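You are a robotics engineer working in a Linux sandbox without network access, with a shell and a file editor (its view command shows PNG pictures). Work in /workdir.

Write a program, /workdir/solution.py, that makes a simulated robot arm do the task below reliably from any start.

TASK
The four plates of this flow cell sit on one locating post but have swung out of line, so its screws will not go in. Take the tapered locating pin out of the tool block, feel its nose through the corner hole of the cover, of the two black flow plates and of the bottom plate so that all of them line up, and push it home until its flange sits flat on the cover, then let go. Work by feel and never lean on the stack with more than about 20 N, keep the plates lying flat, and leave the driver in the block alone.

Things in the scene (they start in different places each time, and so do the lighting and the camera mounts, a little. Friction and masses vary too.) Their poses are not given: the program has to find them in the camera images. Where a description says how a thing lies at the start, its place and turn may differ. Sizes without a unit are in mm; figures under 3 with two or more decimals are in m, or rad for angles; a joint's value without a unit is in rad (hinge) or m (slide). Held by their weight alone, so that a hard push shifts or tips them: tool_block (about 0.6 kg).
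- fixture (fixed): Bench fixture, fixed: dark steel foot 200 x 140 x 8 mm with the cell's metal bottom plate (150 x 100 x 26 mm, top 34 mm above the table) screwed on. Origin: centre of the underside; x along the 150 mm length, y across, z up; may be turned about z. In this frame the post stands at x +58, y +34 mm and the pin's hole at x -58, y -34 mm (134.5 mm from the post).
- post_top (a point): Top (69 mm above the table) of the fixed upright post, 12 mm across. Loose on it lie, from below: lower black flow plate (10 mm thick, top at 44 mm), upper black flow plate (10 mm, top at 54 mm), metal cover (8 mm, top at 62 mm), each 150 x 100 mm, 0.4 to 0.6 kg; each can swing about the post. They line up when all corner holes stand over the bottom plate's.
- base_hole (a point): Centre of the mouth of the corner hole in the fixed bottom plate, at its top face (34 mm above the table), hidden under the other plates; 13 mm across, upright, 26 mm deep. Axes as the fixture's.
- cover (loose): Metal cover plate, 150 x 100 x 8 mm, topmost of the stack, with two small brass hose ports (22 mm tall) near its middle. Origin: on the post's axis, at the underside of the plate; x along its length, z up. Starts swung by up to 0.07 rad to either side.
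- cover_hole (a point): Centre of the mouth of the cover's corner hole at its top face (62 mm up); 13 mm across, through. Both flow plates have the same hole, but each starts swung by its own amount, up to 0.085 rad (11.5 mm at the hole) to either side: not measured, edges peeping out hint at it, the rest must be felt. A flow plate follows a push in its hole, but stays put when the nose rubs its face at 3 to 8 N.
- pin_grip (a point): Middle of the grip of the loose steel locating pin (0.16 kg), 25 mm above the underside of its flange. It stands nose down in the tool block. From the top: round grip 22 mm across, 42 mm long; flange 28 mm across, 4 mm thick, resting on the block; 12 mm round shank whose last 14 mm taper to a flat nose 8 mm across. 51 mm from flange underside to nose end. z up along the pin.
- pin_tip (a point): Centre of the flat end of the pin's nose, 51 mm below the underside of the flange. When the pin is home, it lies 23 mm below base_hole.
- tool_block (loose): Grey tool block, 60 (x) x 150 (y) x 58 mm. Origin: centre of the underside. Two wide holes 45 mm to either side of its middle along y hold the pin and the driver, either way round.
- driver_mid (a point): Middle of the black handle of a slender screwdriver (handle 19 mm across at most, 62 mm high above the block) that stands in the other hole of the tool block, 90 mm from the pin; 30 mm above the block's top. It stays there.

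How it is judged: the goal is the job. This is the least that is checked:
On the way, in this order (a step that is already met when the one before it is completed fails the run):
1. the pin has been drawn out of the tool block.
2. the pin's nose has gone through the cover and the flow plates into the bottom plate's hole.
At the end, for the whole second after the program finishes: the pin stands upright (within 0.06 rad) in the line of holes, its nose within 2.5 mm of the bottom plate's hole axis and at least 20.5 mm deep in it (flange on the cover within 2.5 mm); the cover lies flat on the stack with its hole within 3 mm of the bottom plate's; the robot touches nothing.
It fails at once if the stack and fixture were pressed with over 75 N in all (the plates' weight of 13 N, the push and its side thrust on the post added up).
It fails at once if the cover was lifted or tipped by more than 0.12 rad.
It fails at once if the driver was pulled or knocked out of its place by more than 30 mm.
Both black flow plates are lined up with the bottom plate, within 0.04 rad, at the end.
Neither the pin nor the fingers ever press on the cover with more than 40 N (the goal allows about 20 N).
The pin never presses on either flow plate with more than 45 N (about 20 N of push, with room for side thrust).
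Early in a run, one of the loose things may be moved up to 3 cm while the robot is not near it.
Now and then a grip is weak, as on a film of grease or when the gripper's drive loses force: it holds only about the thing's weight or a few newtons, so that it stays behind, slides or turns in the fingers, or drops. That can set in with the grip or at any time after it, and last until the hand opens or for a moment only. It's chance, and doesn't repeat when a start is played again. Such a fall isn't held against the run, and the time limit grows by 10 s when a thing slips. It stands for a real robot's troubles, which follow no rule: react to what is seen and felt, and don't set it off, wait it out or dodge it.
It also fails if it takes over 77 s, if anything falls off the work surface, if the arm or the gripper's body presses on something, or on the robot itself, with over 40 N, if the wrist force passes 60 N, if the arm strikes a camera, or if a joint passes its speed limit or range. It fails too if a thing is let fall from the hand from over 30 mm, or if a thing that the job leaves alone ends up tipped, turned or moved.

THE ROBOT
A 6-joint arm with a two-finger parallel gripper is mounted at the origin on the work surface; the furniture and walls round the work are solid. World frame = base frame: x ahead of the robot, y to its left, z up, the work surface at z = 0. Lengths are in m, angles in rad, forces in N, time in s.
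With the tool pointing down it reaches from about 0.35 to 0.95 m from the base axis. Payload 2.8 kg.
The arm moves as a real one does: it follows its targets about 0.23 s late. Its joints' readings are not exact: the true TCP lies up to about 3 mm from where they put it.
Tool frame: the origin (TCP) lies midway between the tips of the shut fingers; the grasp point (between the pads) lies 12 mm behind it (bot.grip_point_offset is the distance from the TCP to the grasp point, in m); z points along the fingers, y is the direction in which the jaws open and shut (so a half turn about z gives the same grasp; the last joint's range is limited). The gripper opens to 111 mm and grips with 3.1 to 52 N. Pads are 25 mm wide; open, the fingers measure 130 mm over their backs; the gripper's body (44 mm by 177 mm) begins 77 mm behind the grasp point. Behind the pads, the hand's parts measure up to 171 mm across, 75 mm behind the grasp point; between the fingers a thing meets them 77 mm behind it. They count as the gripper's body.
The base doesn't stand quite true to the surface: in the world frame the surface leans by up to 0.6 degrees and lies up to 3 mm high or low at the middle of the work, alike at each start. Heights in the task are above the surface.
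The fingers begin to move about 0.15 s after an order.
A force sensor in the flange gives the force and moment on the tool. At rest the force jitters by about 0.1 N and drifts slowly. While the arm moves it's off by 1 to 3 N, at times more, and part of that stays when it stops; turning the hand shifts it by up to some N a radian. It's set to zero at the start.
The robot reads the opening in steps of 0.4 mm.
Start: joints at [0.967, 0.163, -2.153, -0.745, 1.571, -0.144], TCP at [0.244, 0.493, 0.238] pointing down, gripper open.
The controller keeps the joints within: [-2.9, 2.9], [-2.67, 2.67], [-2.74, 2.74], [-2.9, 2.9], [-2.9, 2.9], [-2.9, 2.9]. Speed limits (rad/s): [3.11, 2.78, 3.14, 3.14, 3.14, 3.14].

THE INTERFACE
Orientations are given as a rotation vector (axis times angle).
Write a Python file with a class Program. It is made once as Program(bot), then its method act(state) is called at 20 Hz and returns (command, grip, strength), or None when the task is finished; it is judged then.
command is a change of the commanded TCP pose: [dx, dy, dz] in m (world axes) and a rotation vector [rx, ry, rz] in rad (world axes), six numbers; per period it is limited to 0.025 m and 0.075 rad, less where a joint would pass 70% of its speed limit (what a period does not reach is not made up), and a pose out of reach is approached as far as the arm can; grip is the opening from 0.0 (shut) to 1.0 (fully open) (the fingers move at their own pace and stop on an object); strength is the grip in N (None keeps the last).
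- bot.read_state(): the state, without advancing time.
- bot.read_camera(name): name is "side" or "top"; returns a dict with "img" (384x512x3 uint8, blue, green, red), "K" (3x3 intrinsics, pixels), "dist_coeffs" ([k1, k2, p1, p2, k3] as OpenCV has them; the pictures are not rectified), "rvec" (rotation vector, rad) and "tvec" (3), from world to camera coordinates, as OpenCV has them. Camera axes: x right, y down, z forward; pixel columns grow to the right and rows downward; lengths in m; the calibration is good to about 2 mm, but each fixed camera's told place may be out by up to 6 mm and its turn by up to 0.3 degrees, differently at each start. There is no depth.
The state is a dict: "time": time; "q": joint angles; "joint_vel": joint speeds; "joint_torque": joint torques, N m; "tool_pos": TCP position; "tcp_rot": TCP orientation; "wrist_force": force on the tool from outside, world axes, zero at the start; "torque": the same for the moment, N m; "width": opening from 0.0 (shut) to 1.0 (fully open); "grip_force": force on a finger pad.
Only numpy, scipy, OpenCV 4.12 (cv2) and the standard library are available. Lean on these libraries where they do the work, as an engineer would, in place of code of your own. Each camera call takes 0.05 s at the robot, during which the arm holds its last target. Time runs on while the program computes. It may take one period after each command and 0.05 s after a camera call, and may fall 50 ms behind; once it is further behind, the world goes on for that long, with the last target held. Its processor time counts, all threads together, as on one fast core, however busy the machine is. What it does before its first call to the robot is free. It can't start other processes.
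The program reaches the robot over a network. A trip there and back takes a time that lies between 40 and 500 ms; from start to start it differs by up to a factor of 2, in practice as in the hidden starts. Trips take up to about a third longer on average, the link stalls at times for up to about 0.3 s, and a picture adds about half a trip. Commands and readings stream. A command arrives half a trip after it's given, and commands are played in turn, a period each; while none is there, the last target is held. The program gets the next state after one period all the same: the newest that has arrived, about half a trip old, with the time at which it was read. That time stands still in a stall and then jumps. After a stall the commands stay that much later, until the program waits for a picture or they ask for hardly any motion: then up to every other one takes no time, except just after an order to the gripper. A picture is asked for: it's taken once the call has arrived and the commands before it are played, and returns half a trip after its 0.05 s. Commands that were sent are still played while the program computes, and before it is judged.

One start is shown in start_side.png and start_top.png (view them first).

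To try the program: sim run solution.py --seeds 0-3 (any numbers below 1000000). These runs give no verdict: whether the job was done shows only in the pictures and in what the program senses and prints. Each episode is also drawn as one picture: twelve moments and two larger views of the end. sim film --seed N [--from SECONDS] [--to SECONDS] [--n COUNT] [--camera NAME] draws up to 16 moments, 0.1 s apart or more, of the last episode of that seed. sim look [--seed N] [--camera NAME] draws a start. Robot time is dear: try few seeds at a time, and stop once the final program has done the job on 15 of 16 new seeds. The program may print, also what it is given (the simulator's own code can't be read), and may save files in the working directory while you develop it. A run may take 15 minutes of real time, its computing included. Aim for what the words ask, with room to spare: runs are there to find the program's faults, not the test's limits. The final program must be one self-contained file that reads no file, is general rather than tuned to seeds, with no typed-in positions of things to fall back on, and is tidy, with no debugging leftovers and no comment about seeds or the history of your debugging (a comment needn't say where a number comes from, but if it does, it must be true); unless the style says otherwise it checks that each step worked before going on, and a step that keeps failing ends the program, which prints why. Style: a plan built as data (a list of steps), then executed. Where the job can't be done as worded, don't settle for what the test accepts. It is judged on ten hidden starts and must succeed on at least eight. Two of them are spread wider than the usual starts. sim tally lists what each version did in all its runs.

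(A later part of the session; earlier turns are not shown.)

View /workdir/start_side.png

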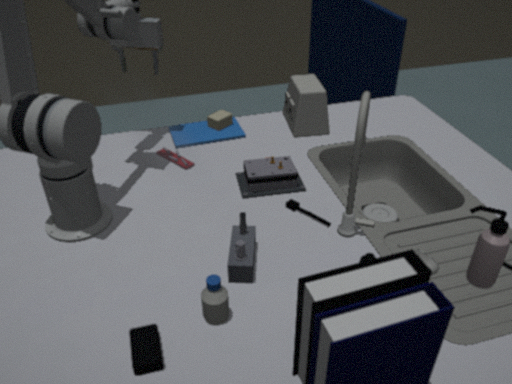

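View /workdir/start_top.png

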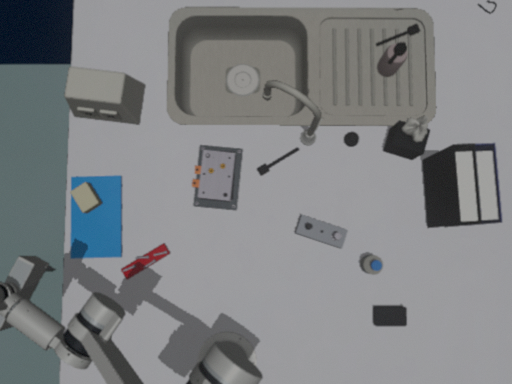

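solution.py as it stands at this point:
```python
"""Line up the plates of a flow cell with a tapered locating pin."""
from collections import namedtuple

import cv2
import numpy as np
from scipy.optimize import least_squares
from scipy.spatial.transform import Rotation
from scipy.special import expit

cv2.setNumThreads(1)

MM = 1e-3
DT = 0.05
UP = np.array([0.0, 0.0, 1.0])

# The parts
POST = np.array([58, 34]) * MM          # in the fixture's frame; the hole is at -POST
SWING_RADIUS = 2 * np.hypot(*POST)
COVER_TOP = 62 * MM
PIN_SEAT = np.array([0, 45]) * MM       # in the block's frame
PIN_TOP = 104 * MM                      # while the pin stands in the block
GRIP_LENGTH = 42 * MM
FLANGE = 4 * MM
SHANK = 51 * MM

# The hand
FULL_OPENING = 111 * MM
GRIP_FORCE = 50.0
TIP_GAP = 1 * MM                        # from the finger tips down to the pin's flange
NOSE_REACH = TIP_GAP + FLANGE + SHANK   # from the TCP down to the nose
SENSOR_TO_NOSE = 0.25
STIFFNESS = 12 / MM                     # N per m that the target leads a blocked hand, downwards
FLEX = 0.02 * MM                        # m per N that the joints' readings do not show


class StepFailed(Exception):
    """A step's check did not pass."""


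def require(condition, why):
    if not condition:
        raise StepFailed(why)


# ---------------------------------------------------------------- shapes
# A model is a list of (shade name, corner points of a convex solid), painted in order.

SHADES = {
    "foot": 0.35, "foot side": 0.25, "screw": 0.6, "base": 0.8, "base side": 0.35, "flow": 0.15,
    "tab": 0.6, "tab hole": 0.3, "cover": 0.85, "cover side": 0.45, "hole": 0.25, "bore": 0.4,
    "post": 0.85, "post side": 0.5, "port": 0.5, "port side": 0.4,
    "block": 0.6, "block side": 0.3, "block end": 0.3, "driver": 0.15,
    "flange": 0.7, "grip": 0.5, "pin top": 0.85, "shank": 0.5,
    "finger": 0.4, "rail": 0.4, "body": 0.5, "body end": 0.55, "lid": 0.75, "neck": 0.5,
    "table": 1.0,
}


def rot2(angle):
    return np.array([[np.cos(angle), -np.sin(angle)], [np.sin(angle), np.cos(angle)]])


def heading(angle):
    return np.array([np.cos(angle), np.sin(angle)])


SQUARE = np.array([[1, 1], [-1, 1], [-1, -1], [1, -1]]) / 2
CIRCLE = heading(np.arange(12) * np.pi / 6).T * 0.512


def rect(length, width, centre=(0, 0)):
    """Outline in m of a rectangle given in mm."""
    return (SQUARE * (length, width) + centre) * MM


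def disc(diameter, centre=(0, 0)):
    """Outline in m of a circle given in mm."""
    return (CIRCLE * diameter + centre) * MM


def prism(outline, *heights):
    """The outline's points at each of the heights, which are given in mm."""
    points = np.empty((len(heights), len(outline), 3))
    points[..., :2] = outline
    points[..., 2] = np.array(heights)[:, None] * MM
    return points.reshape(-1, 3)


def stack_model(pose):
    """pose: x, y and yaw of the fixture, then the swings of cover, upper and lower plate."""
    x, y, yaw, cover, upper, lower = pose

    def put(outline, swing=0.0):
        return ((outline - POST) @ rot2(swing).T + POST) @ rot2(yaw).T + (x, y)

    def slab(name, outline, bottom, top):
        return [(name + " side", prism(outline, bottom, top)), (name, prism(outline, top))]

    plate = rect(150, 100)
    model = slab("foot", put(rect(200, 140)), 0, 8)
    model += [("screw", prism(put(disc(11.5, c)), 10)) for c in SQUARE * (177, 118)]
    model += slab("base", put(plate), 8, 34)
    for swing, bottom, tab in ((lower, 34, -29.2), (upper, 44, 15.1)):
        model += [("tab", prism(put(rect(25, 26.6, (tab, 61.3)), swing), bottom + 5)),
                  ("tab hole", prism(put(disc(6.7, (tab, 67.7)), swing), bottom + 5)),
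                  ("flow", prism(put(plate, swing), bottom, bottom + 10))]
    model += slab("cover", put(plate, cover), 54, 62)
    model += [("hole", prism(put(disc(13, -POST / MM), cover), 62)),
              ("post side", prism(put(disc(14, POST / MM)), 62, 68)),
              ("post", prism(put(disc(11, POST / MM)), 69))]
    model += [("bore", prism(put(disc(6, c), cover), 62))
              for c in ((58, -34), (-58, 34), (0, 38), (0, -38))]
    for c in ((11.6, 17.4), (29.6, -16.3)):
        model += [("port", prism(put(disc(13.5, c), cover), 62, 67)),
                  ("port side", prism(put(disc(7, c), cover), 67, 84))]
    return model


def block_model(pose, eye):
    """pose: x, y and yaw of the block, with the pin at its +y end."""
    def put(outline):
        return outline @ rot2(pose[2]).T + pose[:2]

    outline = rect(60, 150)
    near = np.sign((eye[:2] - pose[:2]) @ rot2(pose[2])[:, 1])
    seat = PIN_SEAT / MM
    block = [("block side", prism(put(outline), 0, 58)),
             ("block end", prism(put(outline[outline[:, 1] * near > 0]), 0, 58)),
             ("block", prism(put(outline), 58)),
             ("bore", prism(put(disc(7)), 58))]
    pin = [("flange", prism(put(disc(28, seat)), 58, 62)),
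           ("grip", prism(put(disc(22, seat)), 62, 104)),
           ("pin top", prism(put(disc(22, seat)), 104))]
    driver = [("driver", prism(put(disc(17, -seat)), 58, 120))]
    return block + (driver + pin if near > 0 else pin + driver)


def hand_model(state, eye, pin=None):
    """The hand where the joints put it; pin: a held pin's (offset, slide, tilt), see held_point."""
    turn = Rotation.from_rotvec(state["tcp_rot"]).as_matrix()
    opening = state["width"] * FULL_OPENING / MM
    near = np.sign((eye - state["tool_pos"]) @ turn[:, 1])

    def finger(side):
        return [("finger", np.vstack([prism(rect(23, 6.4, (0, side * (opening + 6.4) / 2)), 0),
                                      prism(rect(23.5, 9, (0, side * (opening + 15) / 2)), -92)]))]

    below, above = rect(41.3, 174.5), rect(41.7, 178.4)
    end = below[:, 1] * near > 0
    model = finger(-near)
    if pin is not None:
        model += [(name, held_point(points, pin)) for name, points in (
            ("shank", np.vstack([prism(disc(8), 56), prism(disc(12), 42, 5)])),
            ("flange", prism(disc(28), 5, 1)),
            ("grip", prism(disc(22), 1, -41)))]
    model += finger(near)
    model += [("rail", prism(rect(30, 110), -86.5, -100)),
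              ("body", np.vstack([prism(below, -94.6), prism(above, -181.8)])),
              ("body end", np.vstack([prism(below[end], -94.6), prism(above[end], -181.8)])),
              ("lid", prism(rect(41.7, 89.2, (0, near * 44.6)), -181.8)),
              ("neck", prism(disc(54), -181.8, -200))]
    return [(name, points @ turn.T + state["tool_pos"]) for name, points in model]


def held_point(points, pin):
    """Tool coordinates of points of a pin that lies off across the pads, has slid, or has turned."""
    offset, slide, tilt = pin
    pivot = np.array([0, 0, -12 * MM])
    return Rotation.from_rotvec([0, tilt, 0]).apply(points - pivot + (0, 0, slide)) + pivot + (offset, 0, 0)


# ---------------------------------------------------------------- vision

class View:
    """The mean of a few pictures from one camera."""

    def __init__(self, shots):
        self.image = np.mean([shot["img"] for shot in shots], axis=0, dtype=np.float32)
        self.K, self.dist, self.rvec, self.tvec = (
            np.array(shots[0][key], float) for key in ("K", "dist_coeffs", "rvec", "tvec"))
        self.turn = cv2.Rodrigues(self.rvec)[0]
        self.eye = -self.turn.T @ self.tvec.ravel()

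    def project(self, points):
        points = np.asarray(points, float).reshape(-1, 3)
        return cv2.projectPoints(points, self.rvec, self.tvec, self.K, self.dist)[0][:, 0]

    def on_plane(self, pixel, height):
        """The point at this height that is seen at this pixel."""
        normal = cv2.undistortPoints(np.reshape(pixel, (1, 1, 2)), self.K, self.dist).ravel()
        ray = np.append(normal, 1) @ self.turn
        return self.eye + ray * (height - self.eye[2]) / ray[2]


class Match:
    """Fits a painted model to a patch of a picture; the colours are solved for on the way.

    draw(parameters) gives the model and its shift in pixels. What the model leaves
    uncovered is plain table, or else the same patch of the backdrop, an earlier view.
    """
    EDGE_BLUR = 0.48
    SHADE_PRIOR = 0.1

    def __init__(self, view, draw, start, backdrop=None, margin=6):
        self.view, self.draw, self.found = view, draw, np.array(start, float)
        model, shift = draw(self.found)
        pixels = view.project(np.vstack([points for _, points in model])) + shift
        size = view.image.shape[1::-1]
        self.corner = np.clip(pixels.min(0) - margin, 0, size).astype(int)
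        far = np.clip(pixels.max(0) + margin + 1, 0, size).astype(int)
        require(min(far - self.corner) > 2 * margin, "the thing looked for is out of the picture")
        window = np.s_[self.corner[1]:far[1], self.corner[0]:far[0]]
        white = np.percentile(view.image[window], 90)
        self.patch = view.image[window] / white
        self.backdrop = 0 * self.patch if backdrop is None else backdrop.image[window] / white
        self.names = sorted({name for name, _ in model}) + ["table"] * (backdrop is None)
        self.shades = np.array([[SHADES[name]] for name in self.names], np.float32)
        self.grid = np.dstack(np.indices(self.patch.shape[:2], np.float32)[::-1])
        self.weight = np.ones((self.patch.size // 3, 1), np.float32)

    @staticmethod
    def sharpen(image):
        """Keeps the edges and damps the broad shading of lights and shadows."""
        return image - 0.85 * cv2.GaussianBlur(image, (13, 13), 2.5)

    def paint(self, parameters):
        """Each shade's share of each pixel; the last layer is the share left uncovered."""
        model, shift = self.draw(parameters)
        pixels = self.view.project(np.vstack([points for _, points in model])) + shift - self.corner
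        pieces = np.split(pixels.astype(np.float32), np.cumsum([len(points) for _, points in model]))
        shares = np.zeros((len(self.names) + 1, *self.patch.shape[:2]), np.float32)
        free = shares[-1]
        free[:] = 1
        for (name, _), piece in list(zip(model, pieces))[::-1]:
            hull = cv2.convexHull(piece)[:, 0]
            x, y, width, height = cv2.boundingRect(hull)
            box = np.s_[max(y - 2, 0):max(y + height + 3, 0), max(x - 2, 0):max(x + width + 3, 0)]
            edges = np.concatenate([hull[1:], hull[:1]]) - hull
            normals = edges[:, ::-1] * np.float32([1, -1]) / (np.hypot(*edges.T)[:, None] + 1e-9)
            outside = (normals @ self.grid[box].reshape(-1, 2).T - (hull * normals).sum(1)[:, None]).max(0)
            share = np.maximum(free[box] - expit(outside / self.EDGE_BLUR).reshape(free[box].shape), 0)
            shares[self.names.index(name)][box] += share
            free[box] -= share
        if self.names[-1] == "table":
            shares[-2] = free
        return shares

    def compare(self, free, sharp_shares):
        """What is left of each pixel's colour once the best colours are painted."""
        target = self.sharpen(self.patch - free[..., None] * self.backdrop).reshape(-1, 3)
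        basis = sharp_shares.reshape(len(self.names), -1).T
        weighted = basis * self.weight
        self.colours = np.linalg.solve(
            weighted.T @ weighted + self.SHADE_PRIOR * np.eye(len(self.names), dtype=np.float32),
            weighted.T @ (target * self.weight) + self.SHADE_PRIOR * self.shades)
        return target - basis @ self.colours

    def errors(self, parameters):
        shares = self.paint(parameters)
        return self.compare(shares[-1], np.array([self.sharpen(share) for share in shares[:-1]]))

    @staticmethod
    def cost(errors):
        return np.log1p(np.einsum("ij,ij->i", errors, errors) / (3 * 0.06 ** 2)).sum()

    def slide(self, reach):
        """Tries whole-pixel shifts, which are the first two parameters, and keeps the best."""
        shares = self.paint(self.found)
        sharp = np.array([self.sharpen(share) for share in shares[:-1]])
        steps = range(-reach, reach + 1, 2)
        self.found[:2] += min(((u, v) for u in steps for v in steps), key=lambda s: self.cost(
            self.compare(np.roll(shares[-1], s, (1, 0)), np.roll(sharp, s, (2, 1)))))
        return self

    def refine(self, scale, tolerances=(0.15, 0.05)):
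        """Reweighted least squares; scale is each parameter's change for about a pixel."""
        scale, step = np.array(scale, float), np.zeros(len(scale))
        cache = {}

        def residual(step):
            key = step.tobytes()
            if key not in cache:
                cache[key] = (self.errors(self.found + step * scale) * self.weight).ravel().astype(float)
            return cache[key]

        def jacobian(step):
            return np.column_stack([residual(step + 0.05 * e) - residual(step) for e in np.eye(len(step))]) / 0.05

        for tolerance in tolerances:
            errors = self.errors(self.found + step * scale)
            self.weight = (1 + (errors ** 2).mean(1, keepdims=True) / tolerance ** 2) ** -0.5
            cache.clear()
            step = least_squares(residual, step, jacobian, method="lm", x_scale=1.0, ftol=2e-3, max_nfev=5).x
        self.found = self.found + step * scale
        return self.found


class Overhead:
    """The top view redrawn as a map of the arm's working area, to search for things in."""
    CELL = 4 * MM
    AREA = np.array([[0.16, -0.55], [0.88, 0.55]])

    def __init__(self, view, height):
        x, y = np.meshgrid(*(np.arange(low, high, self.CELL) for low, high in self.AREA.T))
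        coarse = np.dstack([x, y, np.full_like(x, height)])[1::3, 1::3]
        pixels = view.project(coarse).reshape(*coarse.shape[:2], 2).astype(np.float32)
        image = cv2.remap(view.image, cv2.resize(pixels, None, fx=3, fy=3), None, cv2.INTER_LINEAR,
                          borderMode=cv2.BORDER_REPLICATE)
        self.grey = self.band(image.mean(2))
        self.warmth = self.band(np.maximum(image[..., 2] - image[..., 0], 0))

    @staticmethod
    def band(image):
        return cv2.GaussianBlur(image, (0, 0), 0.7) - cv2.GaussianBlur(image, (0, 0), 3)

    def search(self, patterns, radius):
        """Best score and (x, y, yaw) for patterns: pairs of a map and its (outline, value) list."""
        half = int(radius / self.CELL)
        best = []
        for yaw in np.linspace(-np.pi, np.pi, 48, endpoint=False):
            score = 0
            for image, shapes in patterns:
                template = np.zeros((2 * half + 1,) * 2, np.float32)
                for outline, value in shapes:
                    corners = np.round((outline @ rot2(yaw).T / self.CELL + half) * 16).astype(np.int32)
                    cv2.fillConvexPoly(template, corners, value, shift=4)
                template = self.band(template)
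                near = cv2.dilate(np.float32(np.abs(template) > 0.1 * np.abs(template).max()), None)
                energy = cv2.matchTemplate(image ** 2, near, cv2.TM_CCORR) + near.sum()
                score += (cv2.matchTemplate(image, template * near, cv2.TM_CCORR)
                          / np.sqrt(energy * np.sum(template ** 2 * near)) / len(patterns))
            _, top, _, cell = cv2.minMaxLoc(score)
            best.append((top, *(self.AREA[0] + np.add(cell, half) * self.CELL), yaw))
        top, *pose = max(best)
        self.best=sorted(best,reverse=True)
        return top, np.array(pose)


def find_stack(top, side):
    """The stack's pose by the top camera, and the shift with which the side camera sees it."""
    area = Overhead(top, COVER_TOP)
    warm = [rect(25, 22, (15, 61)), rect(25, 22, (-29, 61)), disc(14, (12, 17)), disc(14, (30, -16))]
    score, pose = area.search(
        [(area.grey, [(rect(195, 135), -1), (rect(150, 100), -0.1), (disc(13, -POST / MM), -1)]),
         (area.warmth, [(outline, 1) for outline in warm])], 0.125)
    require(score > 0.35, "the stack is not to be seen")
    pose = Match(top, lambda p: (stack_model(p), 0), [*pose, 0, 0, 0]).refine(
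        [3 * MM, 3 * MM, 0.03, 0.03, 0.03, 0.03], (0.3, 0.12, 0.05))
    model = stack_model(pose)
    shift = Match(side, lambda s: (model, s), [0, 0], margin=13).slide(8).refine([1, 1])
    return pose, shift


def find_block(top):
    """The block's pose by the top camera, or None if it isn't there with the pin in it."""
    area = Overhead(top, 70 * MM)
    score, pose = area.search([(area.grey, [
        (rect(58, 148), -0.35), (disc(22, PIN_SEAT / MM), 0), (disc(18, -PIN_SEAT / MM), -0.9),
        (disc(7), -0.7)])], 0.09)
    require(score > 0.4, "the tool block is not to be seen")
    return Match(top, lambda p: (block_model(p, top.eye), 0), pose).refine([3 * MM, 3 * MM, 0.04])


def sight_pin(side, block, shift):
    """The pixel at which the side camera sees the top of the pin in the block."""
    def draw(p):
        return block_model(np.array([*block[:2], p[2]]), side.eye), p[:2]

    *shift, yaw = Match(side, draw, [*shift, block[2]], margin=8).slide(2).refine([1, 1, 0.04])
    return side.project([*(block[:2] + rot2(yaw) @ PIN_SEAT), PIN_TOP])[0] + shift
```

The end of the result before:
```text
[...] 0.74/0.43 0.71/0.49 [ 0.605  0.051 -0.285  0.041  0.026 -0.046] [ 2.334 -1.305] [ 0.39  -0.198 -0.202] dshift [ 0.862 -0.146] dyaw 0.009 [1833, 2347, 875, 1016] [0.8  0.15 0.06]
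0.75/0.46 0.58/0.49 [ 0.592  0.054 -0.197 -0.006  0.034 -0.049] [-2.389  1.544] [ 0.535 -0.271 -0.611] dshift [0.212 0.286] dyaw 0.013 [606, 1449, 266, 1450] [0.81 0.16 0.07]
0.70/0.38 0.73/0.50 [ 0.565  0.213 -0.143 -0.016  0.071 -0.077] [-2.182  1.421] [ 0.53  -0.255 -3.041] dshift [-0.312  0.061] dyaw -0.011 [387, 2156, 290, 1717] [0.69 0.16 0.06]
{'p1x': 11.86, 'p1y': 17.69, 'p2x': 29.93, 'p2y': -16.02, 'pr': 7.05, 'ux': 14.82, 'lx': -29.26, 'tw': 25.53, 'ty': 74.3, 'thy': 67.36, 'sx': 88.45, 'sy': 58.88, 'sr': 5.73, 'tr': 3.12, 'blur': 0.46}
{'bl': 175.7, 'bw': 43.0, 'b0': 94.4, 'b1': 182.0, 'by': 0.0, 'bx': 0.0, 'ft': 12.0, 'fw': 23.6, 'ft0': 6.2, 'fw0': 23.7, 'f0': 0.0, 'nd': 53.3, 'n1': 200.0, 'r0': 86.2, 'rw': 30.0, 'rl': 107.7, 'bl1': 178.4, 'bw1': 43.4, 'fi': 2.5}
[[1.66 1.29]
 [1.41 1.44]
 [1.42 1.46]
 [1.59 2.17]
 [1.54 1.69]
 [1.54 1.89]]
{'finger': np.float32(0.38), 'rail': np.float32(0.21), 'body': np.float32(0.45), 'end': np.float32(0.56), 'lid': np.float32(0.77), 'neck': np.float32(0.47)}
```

```bash
cd /workdir; cat > dev/t5.py <<'E'
import sys;sys.path.insert(0,'.')
from solution import *
import pickle,glob,time
D=[pickle.load(open(f,'rb')) for f in sorted(glob.glob('data/g*.pkl'))]
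T=[r[1] for r in pickle.load(open('data/res2.pkl','rb'))]
for sq,s2,shapes in [(.02,3,0),(.04,3,0),(.02,2,0),(.04,2,0),(.01,2,0),(.02,1.5,0)]:
  out=[]
  for d,t in zip(D,T):
    top=View(d['top'][:1]); a=Overhead(top,.07)
    x,y=np.meshgrid(*(np.arange(l,h,a.CELL) for l,h in a.AREA.T))
    im=cv2.remap(top.image,top.project(np.dstack([x,y,x*0+.07])).reshape(*x.shape,2).astype(np.float32),None,1,borderMode=1)
    im/=np.median(im)
    band=lambda i:np.tanh((cv2.GaussianBlur(i,(0,0),.6)-cv2.GaussianBlur(i,(0,0),s2))/sq)
    g=band(im.mean(2)); best=[]
    for yaw in np.linspace(-np.pi,np.pi,48,endpoint=False):
        tp=np.zeros((49*4,49*4),np.float32)
        for o,v in [(rect(60,150),-.3),(disc(23,(0,45)),0),(disc(18,(0,-45)),-.8),(disc(7),-.7)]:
            cv2.fillConvexPoly(tp,np.round((o@rot2(yaw).T/.001+97.5)*16).astype(np.int32),v,shift=4)
        tp=band(cv2.resize(tp,(49,49),interpolation=cv2.INTER_AREA))
        sc=cv2.matchTemplate(g,tp,cv2.TM_CCORR)/np.sum(tp**2)
        _,m,_,c=cv2.minMaxLoc(sc); best.append((m,*(a.AREA[0]+np.add(c,24)*a.CELL),yaw))
    B=np.array(best); ok=(np.hypot(*(B[:,1:3]-t[:2]).T)<.015)&(np.cos(B[:,3]-t[2])>.8); far=np.hypot(*(B[:,1:3]-t[:2]).T)>.03
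    out.append('%.2f/%.2f/%.2f'%(B[ok,0].max(initial=0),B[far,0].max(),B[np.cos(B[:,3]-t[2])<0,0].max()))
  print(sq,s2,*out)
E
OMP_NUM_THREADS=1 python3 dev/t5.py
```

```text
0.02 3 0.71/0.55/0.68 0.89/0.48/0.73 0.73/0.53/0.68 0.79/0.57/0.61 0.67/0.61/0.59 0.85/0.60/0.72 0.73/0.58/0.58 0.80/0.61/0.73 0.71/0.63/0.63 0.51/0.52/0.50 0.80/0.60/0.68 0.61/0.55/0.55 0.72/0.62/0.64 0.75/0.54/0.69
0.04 3 0.73/0.57/0.67 0.92/0.62/0.73 0.76/0.57/0.70 0.75/0.61/0.61 0.64/0.67/0.66 0.83/0.66/0.71 0.66/0.63/0.63 0.81/0.67/0.74 0.67/0.69/0.69 0.46/0.56/0.51 0.79/0.64/0.67 0.66/0.59/0.59 0.73/0.67/0.67 0.71/0.58/0.66
0.02 2 0.59/0.47/0.53 0.87/0.54/0.60 0.69/0.49/0.58 0.74/0.52/0.52 0.53/0.56/0.55 0.74/0.55/0.62 0.63/0.53/0.53 0.72/0.56/0.63 0.66/0.59/0.58 0.00/0.52/0.46 0.68/0.55/0.55 0.68/0.52/0.52 0.59/0.57/0.57 0.65/0.52/0.56
0.04 2 0.60/0.50/0.53 0.88/0.56/0.60 0.71/0.51/0.60 0.69/0.54/0.54 0.50/0.62/0.60 0.72/0.60/0.60 0.54/0.58/0.58 0.72/0.59/0.63 0.61/0.64/0.63 0.00/0.56/0.49 0.65/0.56/0.56 0.69/0.53/0.53 0.59/0.61/0.61 0.63/0.53/0.54
0.01 2 0.60/0.48/0.55 0.87/0.52/0.62 0.68/0.48/0.57 0.76/0.49/0.54 0.55/0.53/0.53 0.76/0.53/0.63 0.69/0.49/0.48 0.72/0.53/0.63 0.69/0.56/0.56 0.44/0.47/0.46 0.69/0.52/0.55 0.67/0.50/0.50 0.60/0.54/0.54 0.66/0.48/0.58
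0.02 1.5 0.51/0.45/0.45 0.85/0.51/0.56 0.66/0.55/0.55 0.68/0.48/0.48 0.45/0.56/0.53 0.69/0.54/0.57 0.54/0.54/0.54 0.66/0.54/0.57 0.60/0.58/0.58 0.00/0.54/0.44 0.60/0.51/0.51 0.68/0.49/0.49 0.51/0.55/0.54 0.60/0.51/0.51
```

```bash
cd /workdir; python3 - <<'E'
s=open('solution.py').read()
a=s.index("    def search(self, patterns, radius):"); b=s.index("def sight_pin(")
s=s[:a]+'''    def search(self, patterns, radius):
        """Yields distinct (score, [x, y, yaw]), best first; patterns: (map, [(outline, value)]) pairs."""
        half = int(radius / self.CELL)
        peaks = []
        for yaw in np.linspace(-np.pi, np.pi, 48, endpoint=False):
            score = 0
            for image, shapes in patterns:
                template = np.zeros((2 * half + 1,) * 2, np.float32)
                for outline, value in shapes:
                    corners = np.round((outline @ rot2(yaw).T / self.CELL + half) * 16).astype(np.int32)
                    cv2.fillConvexPoly(template, corners, value, shift=4)
                score += cv2.matchTemplate(image, self.band(template), cv2.TM_CCOEFF_NORMED) / len(patterns)
            for _ in range(3):
                _, top, _, cell = cv2.minMaxLoc(score)
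                peaks.append((top, *(self.AREA[0] + np.add(cell, half) * self.CELL), yaw))
                cv2.circle(score, cell, 8, -1, cv2.FILLED)
        given = []
        for top, *pose in sorted(peaks, reverse=True):
            if all(np.hypot(pose[0] - x, pose[1] - y) > 0.02 or np.cos(pose[2] - yaw) < 0.9 for x, y, yaw in given):
                given.append(pose)
                yield top, np.array(pose)


def find_stack(top, side):
    """The stack's pose by the top camera, and the shift with which the side camera sees it."""
    area = Overhead(top, COVER_TOP)
    warm = [rect(25, 22, (15, 61)), rect(25, 22, (-29, 61)), disc(14, (12, 17)), disc(14, (30, -16))]
    score, pose = next(area.search(
        [(area.grey, [(rect(195, 135), -1), (rect(150, 100), -0.1), (disc(13, -POST / MM), -1)]),
         (area.warmth, [(outline, 1) for outline in warm])], 0.125))
    require(score > 0.45, "the stack is not to be seen")
    pose = Match(top, lambda p: (stack_model(p), 0), [*pose, 0, 0, 0], vivid=VIVID).refine(
        [3 * MM, 3 * MM, 0.03, 0.03, 0.03, 0.03], (0.4, 0.15, 0.07))
    model = stack_model(pose)
    shift = Match(side, lambda s: (model, s), [0, 0], margin=13).slide(8).refine([1, 1])
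    return pose, shift


def looks_like_block(top, pose):
    """Whether there is an even grey face here, with a bright pin and a dark driver on it."""
    def colours(places, height):
        return top.colours(prism(np.array(places) * MM @ rot2(pose[2]).T + pose[:2], height))

    face = colours([(x, y) for x in (-21, 21) for y in (-66, -44, -22, 0, 22, 44, 66)], 58)
    level = np.percentile(face.mean(1), 70)
    table = np.percentile(colours([(x, y) for x in (-45, 45) for y in (-60, -20, 20, 60)], 58).mean(1), 80)
    pin, driver = colours([PIN_SEAT / MM], 104).mean(), colours([-PIN_SEAT / MM], 110).mean()
    return (np.mean(np.abs(face.mean(1) / level - 1) < 0.08) > 0.45 and np.median(np.ptp(face, axis=1)) < 0.25 * level
            and 0.35 * table < level < 0.97 * table and pin > 1.05 * level and driver < 0.75 * level)


def find_block(top):
    """The pose, by the top camera, of the block with the pin standing in it."""
    area = Overhead(top, 70 * MM)
    shapes = [(rect(58, 148), -0.35), (disc(22, PIN_SEAT / MM), 0), (disc(18, -PIN_SEAT / MM), -0.9), (disc(7), -0.7)]
    for _, pose in islice(area.search([(area.grey, shapes)], 0.09), 8):
        pose = Match(top, lambda p: (block_model(p, top.eye), 0), pose).refine([3 * MM, 3 * MM, 0.04])
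        if looks_like_block(top, pose):
            return pose
    raise StepFailed("the tool block with the pin in it is not to be seen")


'''+s[b:]
s=s.replace("from collections import namedtuple\n","from collections import namedtuple\nfrom itertools import islice\n").replace("DT = 0.05\n","DT = 0.05\nVIVID=3\n")
s=s.replace('''    def on_plane(self''','''    def colours(self, points):
        return cv2.remap(self.image, self.project(points)[None].astype(np.float32), None, cv2.INTER_LINEAR)[0]

    def on_plane(self''')
s=s.replace("backdrop=None, margin=6):","backdrop=None, margin=6, vivid=0):").replace("        self.backdrop = 0 *","        self.patch += vivid * (self.patch - self.patch.mean(2, keepdims=True))\n        self.backdrop = 0 *")
s=s.replace("((lower, 34, -29.2), (upper, 44, 15.1))","((lower, 34, -29.3), (upper, 44, 14.9))")
open('solution.py','w').write(s)
E
cat > dev/t6.py <<'E'
import sys;sys.path.insert(0,'.')
import solution as S
from solution import *
import pickle,glob,time
np.set_printoptions(suppress=True,linewidth=200,precision=3)
D=[pickle.load(open(f,'rb')) for f in sorted(glob.glob('data/g*.pkl'))]
for d in D:
    top,side=View(d['top'][:1]),View(d['side'][:2]); o=[]
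    for S.VIVID in(0,2,5):
        p,sh=find_stack(top,side); o.append(p[3:]*134.5)
    q=Match(side,lambda q:(stack_model([*p[:4],*q[2:]]),q[:2]),[*sh,*p[4:]]).refine([1,1,.03,.03])
    a=Overhead(top,.07)
    shapes = [(rect(58, 148), -0.35), (disc(22, PIN_SEAT / MM), 0), (disc(18, -PIN_SEAT / MM), -0.9), (disc(7), -0.7)]
    c=[(round(sc,2),int(looks_like_block(top,Match(top, lambda p: (block_model(p, top.eye), 0), pose).refine([3 * MM, 3 * MM, 0.04])))) for sc,pose in islice(a.search([(a.grey,shapes)],.09),8)]
    print(*np.round(o,1),(q[2:]*134.5).round(1),find_block(top),' '.join('%.2f%s'%(x,'*'*y) for x,y in c))
E
OMP_NUM_THREADS=1 python3 dev/t6.py
```

```text
[-0.1  4.1 -0.4] [-0.2  4.7 -0. ] [-0.3  5.4  0.7] [ 0.5 -2.1] [ 0.463 -0.17  -3.095] 0.65* 0.49 0.44 0.43 0.43 0.42 0.40 0.39
[-6.6 -9.3  7.6] [-6.6 -9.5  7.6] [-6.8 -7.6  7.4] [-13.    2.5] [ 0.415 -0.185 -3.157] 0.90* 0.51 0.51 0.48 0.43 0.40 0.40 0.39
[ 1.2 -5.2 -9.2] [ 1.3 -6.1 -8.1] [ 1.4 -5.4 -5.3] [ -9.  -15.2] [ 0.49  -0.219  2.958] 0.66* 0.56 0.47 0.47 0.44 0.43 0.41 0.37
[ 8.   3.3 -6.3] [ 7.9  3.4 -5.3] [ 7.9  5.2 -3.4] [-0.1 -8. ] [ 0.491 -0.13  -0.181] 0.79* 0.45 0.45 0.42 0.42* 0.41 0.40 0.39
[ 5.6 -3.7 -8.6] [ 5.7 -2.8 -8.1] [ 5.8 -2.5 -7.7] [-6.6 -8.7] [ 0.462 -0.253 -0.617] 0.62* 0.45 0.42 0.42 0.41 0.41 0.40 0.38
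[-2.6  3.7 -5.6] [-2.7  4.2 -5.1] [-2.8  4.6 -4.8] [-0.6 -9.1] [ 0.494 -0.27   0.121] 0.80* 0.46 0.45 0.45 0.44 0.42 0.41 0.41
[ 4.9 10.4 -3. ] [ 5.  11.1 -2.6] [ 5.  11.4 -2. ] [ 0.3 -8.9] [ 0.415 -0.173 -3.057] 0.81* 0.44 0.43 0.43 0.43 0.42 0.42 0.40
[ 0.7 -3.1  9.1] [ 0.7 -2.9  9.2] [ 0.4 -1.2  9.4] [-6.3  6. ] [ 0.397 -0.288 -2.833] 0.71* 0.52 0.44 0.43 0.43 0.42 0.41* 0.40
[-1.  -1.8 -1.6] [-1.2 -3.3 -1.2] [-1.6 -1.4 -1. ] [-4.  -1.4] [ 0.362 -0.275  2.764] 0.77* 0.47 0.44 0.44* 0.44 0.43 0.42 0.42
[ 5.1 -5.3 12.1] [ 5.2 -5.6 12.3] [ 5.3 -5.  12.5] [-10.4  10.2] [ 0.454 -0.15   0.102] 0.52* 0.43 0.42 0.40 0.40 0.39 0.39 0.38
[ 7.8 -2.9  9.1] [ 7.9 -1.9  9.5] [ 7.9 -1.4  9.8] [-2.1  9. ] [ 0.53  -0.19   0.239] 0.55* 0.44 0.42 0.42 0.41 0.39 0.39 0.39
[ 5.5  3.1 -6.5] [ 5.4  3.9 -5.8] [ 5.5  4.9 -5.1] [  2.2 -10.9] [ 0.39  -0.198 -0.201] 0.66* 0.45 0.44 0.42 0.40 0.38 0.38 0.38
[-0.8  4.3 -6.6] [-0.8  5.5 -6.7] [-0.7  6.2 -6.1] [ 4.5 -8.7] [ 0.535 -0.271 -0.611] 0.58* 0.46 0.46 0.43 0.41 0.41 0.39 0.38
[ -2.1   9.3 -10.4] [ -2.   10.1 -10.2] [-2.  10.7 -9.7] [  7.4 -11.8] [ 0.53  -0.255 -3.041] 0.73* 0.49 0.47 0.44 0.42 0.42 0.41 0.39
```

```bash
cd /workdir; sed -i 's/^VIVID=3$//; s/vivid=VIVID/vivid=1/' solution.py; cat >> solution.py <<'E'


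def sight_hand(side, backdrop, state):
    """The shift with which the side camera sees the empty hand."""
    model = hand_model(state, side.eye)
    return Match(side, lambda s: (model, s), [0, 0], backdrop, margin=9).slide(6).refine([1, 1])


def sight_held_pin(side, backdrop, state, shift):
    """The shift with which the side camera sees the hand, and the pin's (offset, slide, tilt) in it."""
    match = Match(side, lambda p: (hand_model(state, side.eye, p[2:]), p[:2]), [*shift, 0, 0, 0], backdrop)
    found = match.refine([1, 1, 3 * MM, 3 * MM, 0.06])
    return found[:2], found[2:]


# ---------------------------------------------------------------- motion
# Motions are generators: they change the target and yield once per control period.

def pointing_down(jaw_heading):
    jaws = np.append(heading(jaw_heading), 0)
    return Rotation.from_matrix(np.column_stack([np.cross(jaws, -UP), jaws, -UP]))


class Arm:
    """The commanded pose, the newest readings, and the motions built on them."""
    LAG = 0.35

    def __init__(self, state):
        self.state = state
        self.fresh = True
        self.target = np.array(state["tool_pos"], float)
        self.turn = Rotation.from_rotvec(state["tcp_rot"])
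        self.opening, self.strength = FULL_OPENING, GRIP_FORCE
        self.sent = self.target.copy(), self.turn
        self.wrenches = deque([np.zeros(6)], maxlen=5)
        self.zero = np.zeros(6)
        self.sag = 0.0

    def sense(self, state):
        self.fresh = state["time"] > self.state["time"]
        self.state = state
        if self.fresh:
            self.wrenches.append(np.concatenate([state["wrist_force"], state["torque"]]))

    def command(self):
        position, turn = self.sent
        self.sent = self.target.copy(), self.turn
        change = np.concatenate([self.target - position, (self.turn * turn.inv()).as_rotvec()])
        return change, self.opening / FULL_OPENING, self.strength

    @property
    def position(self):
        return np.array(self.state["tool_pos"], float)

    @property
    def width(self):
        return self.state["width"] * FULL_OPENING

    @property
    def push(self):
        """The force with which the hand leans on what is under it."""
        return self.wrenches[-1][2] - self.zero[2]

    @property
    def thrust(self):
        """The sideways force on the nose, from the moment, which is the steadier reading."""
        moment = self.wrenches[-1][3:] - self.zero[3:]
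        return np.array([-moment[1], moment[0]]) / SENSOR_TO_NOSE

    @property
    def height(self):
        """The TCP's height, allowing for the give of the arm under load."""
        return self.position[2] + FLEX * self.push

    def tare(self):
        self.zero = np.mean(self.wrenches, axis=0)
        self.sag = np.clip(self.position[2] - self.target[2], -0.5 * MM, 1.2 * MM)

    def wait(self, seconds):
        end = self.state["time"] + seconds - DT / 2
        while self.state["time"] < end:
            yield

    def settle(self):
        yield from self.wait(self.LAG)
        for _ in range(20):
            before = self.position
            yield
            if self.fresh and np.linalg.norm(self.position - before) < 0.15 * MM:
                return

    def move(self, goal, speed=0.3, turn=None, settle=True):
        """A smooth straight move at this mean speed."""
        start, start_turn = self.target.copy(), self.turn
        twist = np.zeros(3) if turn is None else (turn * start_turn.inv()).as_rotvec()
        distance = np.linalg.norm(goal - start)
        seconds = max(distance / speed, np.sqrt(6 * distance / 1.5), np.linalg.norm(twist) / 0.8, DT)
        for share in np.linspace(0, 1, int(np.ceil(seconds / DT)) + 1)[1:]:
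            share = share ** 2 * (3 - 2 * share)
            self.target = start + share * (goal - start)
            self.turn = Rotation.from_rotvec(share * twist) * start_turn
            yield
        if settle:
            yield from self.settle()

    def move_to_height(self, height, **how):
        yield from self.move(np.append(self.target[:2], height), **how)

    def steer(self, place, speed, tolerance=0.5 * MM):
        """Moves level until the readings, not just the target, are at this place."""
        for _ in range(3):
            error = place - self.position[:2]
            if np.linalg.norm(error) < tolerance or np.linalg.norm(self.thrust) > 8:
                return
            yield from self.move(self.target + np.append(error, 0), speed)

    def lean(self, force):
        """Puts the target as far below the hand as gives this push if the hand is blocked."""
        self.target[2] = self.position[2] - self.sag - force / STIFFNESS

    def sink(self, floor, speed, force, give=None):
        """Goes down to the floor height; returns False if this force stopped it first.

        The target never leads far, which bounds the push whatever the delay. give is a
        matrix that picks the level directions in which the hand yields to side thrust.
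        """
        lead = speed * self.LAG + 0.3 * MM
        for _ in range(int((self.position[2] - floor) / speed / DT * 2) + 30):
            if self.push > force:
                return False
            if self.height < floor + 0.3 * MM:
                return True
            if self.fresh:
                self.target[2] = max(self.target[2] - speed * DT, self.position[2] - self.sag - lead,
                                     floor - self.sag - max(self.push, 0) / STIFFNESS - 0.1 * MM)
                if give is not None:
                    self.target[:2] += give @ self.thrust * 0.3 * MM * DT
            yield
        return False

    def touch(self, floor):
        """Feels for a surface below; returns the TCP's height on it, or None."""
        self.tare()
        if (yield from self.sink(floor, 4 * MM, 2.5)):
            return None
        height = self.height
        self.target[2] = height - self.sag + 1.5 * MM
        yield
        return height

    def rub(self, path, face):
        """Slides the nose along the path under a light push; returns whether it dropped into a hole."""
        lean, travelled = RUB_FORCE, 0.0
        marks = np.append(0, np.cumsum(np.linalg.norm(np.diff(path, axis=0), axis=1)))
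        origin = self.target[:2].copy()
        for _ in range(int(marks[-1] / RUB_SPEED / DT * 2) + 20):
            if self.height < face - 1.2 * MM:
                return True
            if travelled > marks[-1]:
                break
            if self.fresh:
                lean = np.clip(lean + (RUB_FORCE - self.push) * 1.5 * DT, -4, 12)
                self.lean(lean)
                if self.push > 1.5:
                    travelled += RUB_SPEED * DT
                self.target[:2] = origin + [np.interp(travelled, marks, axis) for axis in path.T]
            yield
        return False

    def set_jaws(self, opening):
        self.opening = opening
        yield from self.wait(0.3)
        for _ in range(30):
            before = self.width
            yield from self.wait(2 * DT)
            if abs(self.width - before) < 0.6 * MM:
                return


def spiral(radius, pitch):
    angles = np.arange(0, 2 * np.pi * radius / pitch, 0.2)
    return (heading(angles) * pitch * angles / (2 * np.pi)).T


# ---------------------------------------------------------------- the job

class Job:
    """The steps of the job and what they have found out so far."""

    def __init__(self, bot, arm):
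        self.bot, self.arm = bot, arm

    def look(self, camera, count=1):
        return View([self.bot.read_camera(camera) for _ in range(count)])

    def swing_heading(self, swing):
        """The direction from the post to the hole of a plate with this swing."""
        return self.stack[2] + swing + np.arctan2(-POST[1], -POST[0])

    def survey(self):
        top, self.backdrop = self.look("top"), self.look("side", 2)
        self.stack, self.stack_shift = find_stack(top, self.backdrop)
        self.block = find_block(top)
        # The jaws shut along the holes' path, so that the pads bear the push on the plates squarely.
        self.work_turn = pointing_down((self.swing_heading(0) + np.pi / 2) % np.pi - np.pi)
        yield

    def find_pin(self):
        """Takes a last look at the block from close by, as it may have been moved."""
        arm = self.arm
        arm.opening = 8 * MM
        beside = rot2(0.2 / np.linalg.norm(self.block[:2])) @ self.block[:2]
        yield from arm.move(np.append(beside, 0.2), 0.35, self.work_turn, settle=False)
        self.block = find_block(self.look("top"))
        self.pin_pixel = sight_pin(self.look("side"), self.block, self.stack_shift)
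        yield

    def touch_pin(self):
        """Feels the pin's top with the finger tips, then places it by the side camera."""
        arm = self.arm
        pin = self.block[:2] + rot2(self.block[2]) @ PIN_SEAT
        yield from arm.move(np.append(pin, PIN_TOP + 0.045), settle=False)
        yield from arm.move_to_height(PIN_TOP + 8 * MM)
        top = yield from arm.touch(PIN_TOP - 9 * MM)
        require(top is not None, "the pin's top was not felt")
        yield from arm.settle()
        side = self.look("side", 2)
        self.hand_shift = sight_hand(side, self.backdrop, arm.state)
        self.pin = side.on_plane(self.pin_pixel - self.hand_shift, top)
        require(np.linalg.norm(self.pin[:2] - pin) < 22 * MM, "the two cameras disagree on the pin")

    def grip_pin(self):
        arm = self.arm
        arm.opening = 50 * MM
        yield from arm.move(self.pin + 4 * MM * UP)
        yield from arm.steer(self.pin[:2], 0.05)
        seat = self.pin[2] - GRIP_LENGTH + TIP_GAP
        yield from arm.move_to_height(seat - arm.sag)
        yield from arm.set_jaws(0.0)
        require(abs(arm.width - 22 * MM) < 2 * MM, "the fingers did not close on the pin's grip")

    def draw_pin(self):
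        arm = self.arm
        yield from arm.move_to_height(self.pin[2] + 0.035, speed=0.1, settle=False)
        yield from arm.move_to_height(0.19, settle=False)

    def hole_seen(self, height):
        """The cover's hole in the arm's coordinates, given the height of the cover's face."""
        post = self.stack[:2] + rot2(self.stack[2]) @ POST
        hole = post + SWING_RADIUS * heading(self.swing_heading(self.stack[3]))
        pixel = self.backdrop.project([*hole, COVER_TOP])[0] + self.stack_shift
        return self.backdrop.on_plane(pixel - self.hand_shift, height)[:2]

    def inspect_hold(self):
        arm = self.arm
        self.hand_shift, self.hold = sight_held_pin(self.look("side", 2), self.backdrop, arm.state, self.hand_shift)
        self.nose = Rotation.from_rotvec(arm.state["tcp_rot"]).apply(held_point(NOSE_REACH * UP, self.hold))

    def touch_cover(self):
        """Feels the cover's height beside its hole, which fixes the side camera's line of sight."""
        arm = self.arm
        face = COVER_TOP + self.pin[2] - PIN_TOP
        spot = self.hole_seen(face) - 0.018 * heading(self.swing_heading(self.stack[3]))
        yield from arm.move(np.append(spot, 0.19), settle=False)
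        yield from arm.move_to_height(face + NOSE_REACH + 0.03)
        self.inspect_hold()
        yield from arm.move_to_height(face + NOSE_REACH + 5 * MM)
        self.cover_height = yield from arm.touch(face + NOSE_REACH - 7 * MM)
        require(self.cover_height is not None, "the cover was not felt")
        yield from arm.settle()
        self.inspect_hold()
        hole = self.hole_seen(self.cover_height - NOSE_REACH) - self.nose[:2]
        self.post = hole - SWING_RADIUS * heading(self.swing_heading(self.stack[3]))

    def thread(self, plate):
        """Brings the nose over this plate's hole, finds it by feel, and goes down into it."""
        arm = self.arm
        swing = 0.0 if plate.swing is None else self.stack[plate.swing]
        outward = heading(self.swing_heading(swing))
        along = rot2(np.pi / 2) @ outward
        hole = self.post + SWING_RADIUS * outward
        face = self.cover_height - plate.depth
        give = np.eye(2) if plate.swing is None else np.outer(outward, outward)
        yield from arm.steer(hole, 0.02, 0.7 * MM)
        if not (yield from arm.sink(face - 1.8 * MM, 3.5 * MM, 4)):
            if plate.depth == 0:
                path = spiral(9 * MM, 3.5 * MM)
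            else:
                arcs = np.array([0, 5, -6, 14, -16]) * MM
                turns = np.concatenate([np.linspace(a, b, 8) for a, b in zip(arcs, arcs[1:])]) / SWING_RADIUS
                path = SWING_RADIUS * (heading(self.swing_heading(swing) + turns).T - outward)
            require((yield from arm.rub(path, face)), f"the hole of the {plate.name} was not found")
        require((yield from arm.sink(face - plate.thickness + 1.5 * MM, 7 * MM, 12, give)),
                f"the pin stuck in the {plate.name}")
        error = arm.position[:2] - hole
        self.post = self.post + error - (0.5 * along * (error @ along) if plate.depth else 0)

    def push_home(self):
        arm = self.arm
        home = self.cover_height - SHANK
        yield from arm.sink(home - 3 * MM, 3 * MM, 7, np.eye(2))
        require(abs(arm.height - home) < 1.5 * MM, "the flange did not come down on the cover")
        arm.lean(3)
        yield from arm.wait(0.2)

    def let_go(self):
        arm = self.arm
        yield from arm.set_jaws(50 * MM)
        yield from arm.move_to_height(arm.target[2] + 0.08, speed=0.1)


Plate = namedtuple("Plate", "name swing depth thickness")
Step = namedtuple("Step", "name action arguments retry_from", defaults=((), None))

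PLAN = [
    Step("survey", Job.survey),
    Step("find the pin", Job.find_pin),
    Step("touch the pin", Job.touch_pin),
    Step("grip the pin", Job.grip_pin),
    Step("draw the pin", Job.draw_pin),
    Step("touch the cover", Job.touch_cover),
    Step("thread the cover", Job.thread, (Plate("cover", 3, 0, 8 * MM),)),
    Step("thread the upper plate", Job.thread, (Plate("upper plate", 4, 8 * MM, 10 * MM),)),
    Step("thread the lower plate", Job.thread, (Plate("lower plate", 5, 18 * MM, 10 * MM),)),
    Step("thread the bottom plate", Job.thread, (Plate("bottom plate", None, 28 * MM, 22 * MM),)),
    Step("push home", Job.push_home),
    Step("let go", Job.let_go),
]


class Program:
    def __init__(self, bot):
        self.arm = Arm(bot.read_state())
        self.job = Job(bot, self.arm)
        self.progress = self.execute(PLAN)

    def execute(self, plan):
        for step in plan:
            self.step = step
            try:
                yield from step.action(self.job, *step.arguments)
            except StepFailed as failure:
                print(f"{step.name} failed: {failure}")
                return

    def act(self, state):
        self.arm.sense(state)
        if next(self.progress, "done") == "done":
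            return None
        return self.arm.command()
E
sed -i 's/from collections import namedtuple/from collections import deque, namedtuple/; s/^FLEX = .*/&\nRUB_FORCE = 5.0\nRUB_SPEED = 6 * MM/' solution.py
cat > dev/wrap.py <<'E'
import importlib.util, pickle, numpy as np, os, time, traceback
np.set_printoptions(suppress=True,precision=2,linewidth=200)
S=type(os)('S'); exec(compile(open('/workdir/solution.py').read(),'solution.py','exec'),S.__dict__)
class Bot:
    def __init__(s,b,p): s.b=b; s.p=p; s.grip_point_offset=b.grip_point_offset
    def read_state(s): return s.b.read_state()
    def read_camera(s,n):
        r=s.b.read_camera(n); s.p.pics.append((n,s.p.name,s.p.arm.state,r)); return r
class Program(S.Program):
    def __init__(s,bot):
        s.log=[];s.pics=[];s.name='';s.ev=[];s.id='%08x'%int.from_bytes(os.urandom(4),'big')
        super().__init__(Bot(bot,s)); print('id',s.id)
        def spy(obj,fn,fmt):
            o=getattr(obj,fn)
            def f(*a,**k):
                r=o(*a,**k); print('   ',fn,fmt(r)); s.ev.append((fn,s.arm.state['time'],r)); return r
            setattr(obj,fn,f)
        if not hasattr(S,'_o'): S._o={k:getattr(S,k) for k in('find_stack','find_block','sight_hand','sight_held_pin')}
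        S.__dict__.update(S._o)
        spy(S,'find_stack',lambda r:(r[0][:2]*1e3,r[0][2].round(2),r[0][3:]*134.5,r[1]))
        spy(S,'find_block',lambda r:r*[1e3,1e3,1]); spy(S,'sight_hand',str); spy(S,'sight_held_pin',lambda r:(r[0],r[1]*[1e3,1e3,100]))
        o=s.arm.rub
        def rub(*a):
            t,p=s.arm.state['time'],s.arm.position; r=yield from o(*a); d=(s.arm.position-p)[:2]*1e3
            print('    RUB',r,'%.1fs'%(s.arm.state['time']-t),'out/along',S.rot2(-s.job.swing_heading(0))@d); return r
        s.arm.rub=rub; s.peak=0; s.side=0
    def save(s): pickle.dump((s.log,s.pics,s.ev,{k:v for k,v in s.job.__dict__.items() if isinstance(v,(np.ndarray,float))}),open('/workdir/data/r_%s.pkl'%s.id,'wb'))
    def act(s,st):
        try: r=super().act(st)
        except Exception: traceback.print_exc(); r=None
        a=s.arm
        if 'touch' in s.name or 'thread' in s.name or 'home' in s.name: s.peak=max(s.peak,a.push); s.side=max(s.side,np.hypot(*a.thrust))
        n=s.step.name if r is not None else 'END'
        if n!=s.name:
            x=''
            if hasattr(s.job,'post') and hasattr(s.job,'cover_height'):
                if 'touch the cover' in s.name or not hasattr(s,'post0'): s.post0=s.job.post.copy()
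                d=a.position[:2]-s.post0; ang=(np.arctan2(d[1],d[0])-s.job.swing_heading(0)+np.pi)%(2*np.pi)-np.pi
                x='out %.1f along %.1f depth %.1f'%(np.hypot(*d)*1e3-134.5,ang*134.5,(s.job.cover_height-a.height)*1e3)
            print('%.1f done %-24s'%(st['time'],s.name),a.position*1e3,'w %.1f peak %.1f side %.1f'%(a.width*1e3,s.peak,s.side),x); s.name=n; s.peak=s.side=0
        s.log.append((n,a.target.copy(),st,a.push,a.thrust))
        if r is None or (st['time']>74 and len(s.log)%40==0): s.save()
        return r
E
sim run dev/wrap.py --seeds 1
```

```text
seed 1: stopped at 11.42 s: the force at the wrist passed 60 N (11.42 s, 0.34 s of it while the program computed)
  peaks (forces smoothed over 0.04 s; joint_speed as a share of its limit): {'wrist_N': 66.93, 'joint_speed': 0.35}
  printed:
    id d7fcde4d
        find_stack (array([531.14,  67.69]), np.float64(0.26), array([-0.15,  4.42, -0.17]), array([3.58, 3.28]))
        find_block [ 463.38 -170.28   -3.1 ]
    0.0 done                          [243.81 492.5  237.84] w 111.0 peak 0.0 side 0.0 
    0.7 done survey                   [243.81 492.49 237.83] w 111.0 peak 0.0 side 0.0 
        find_block [ 463.41 -170.29   -3.09]
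    2.5 done find the pin             [489.01  31.48 201.09] w 8.0 peak 0.0 side 0.0 
        sight_hand [1.44 2.16]
    7.6 done touch the pin            [ 465.19 -213.24  103.29] w 8.0 peak 9.0 side 2.1 
seed 1 drawn, picture: /workdir/pics/film_16_1.png
1 run
```

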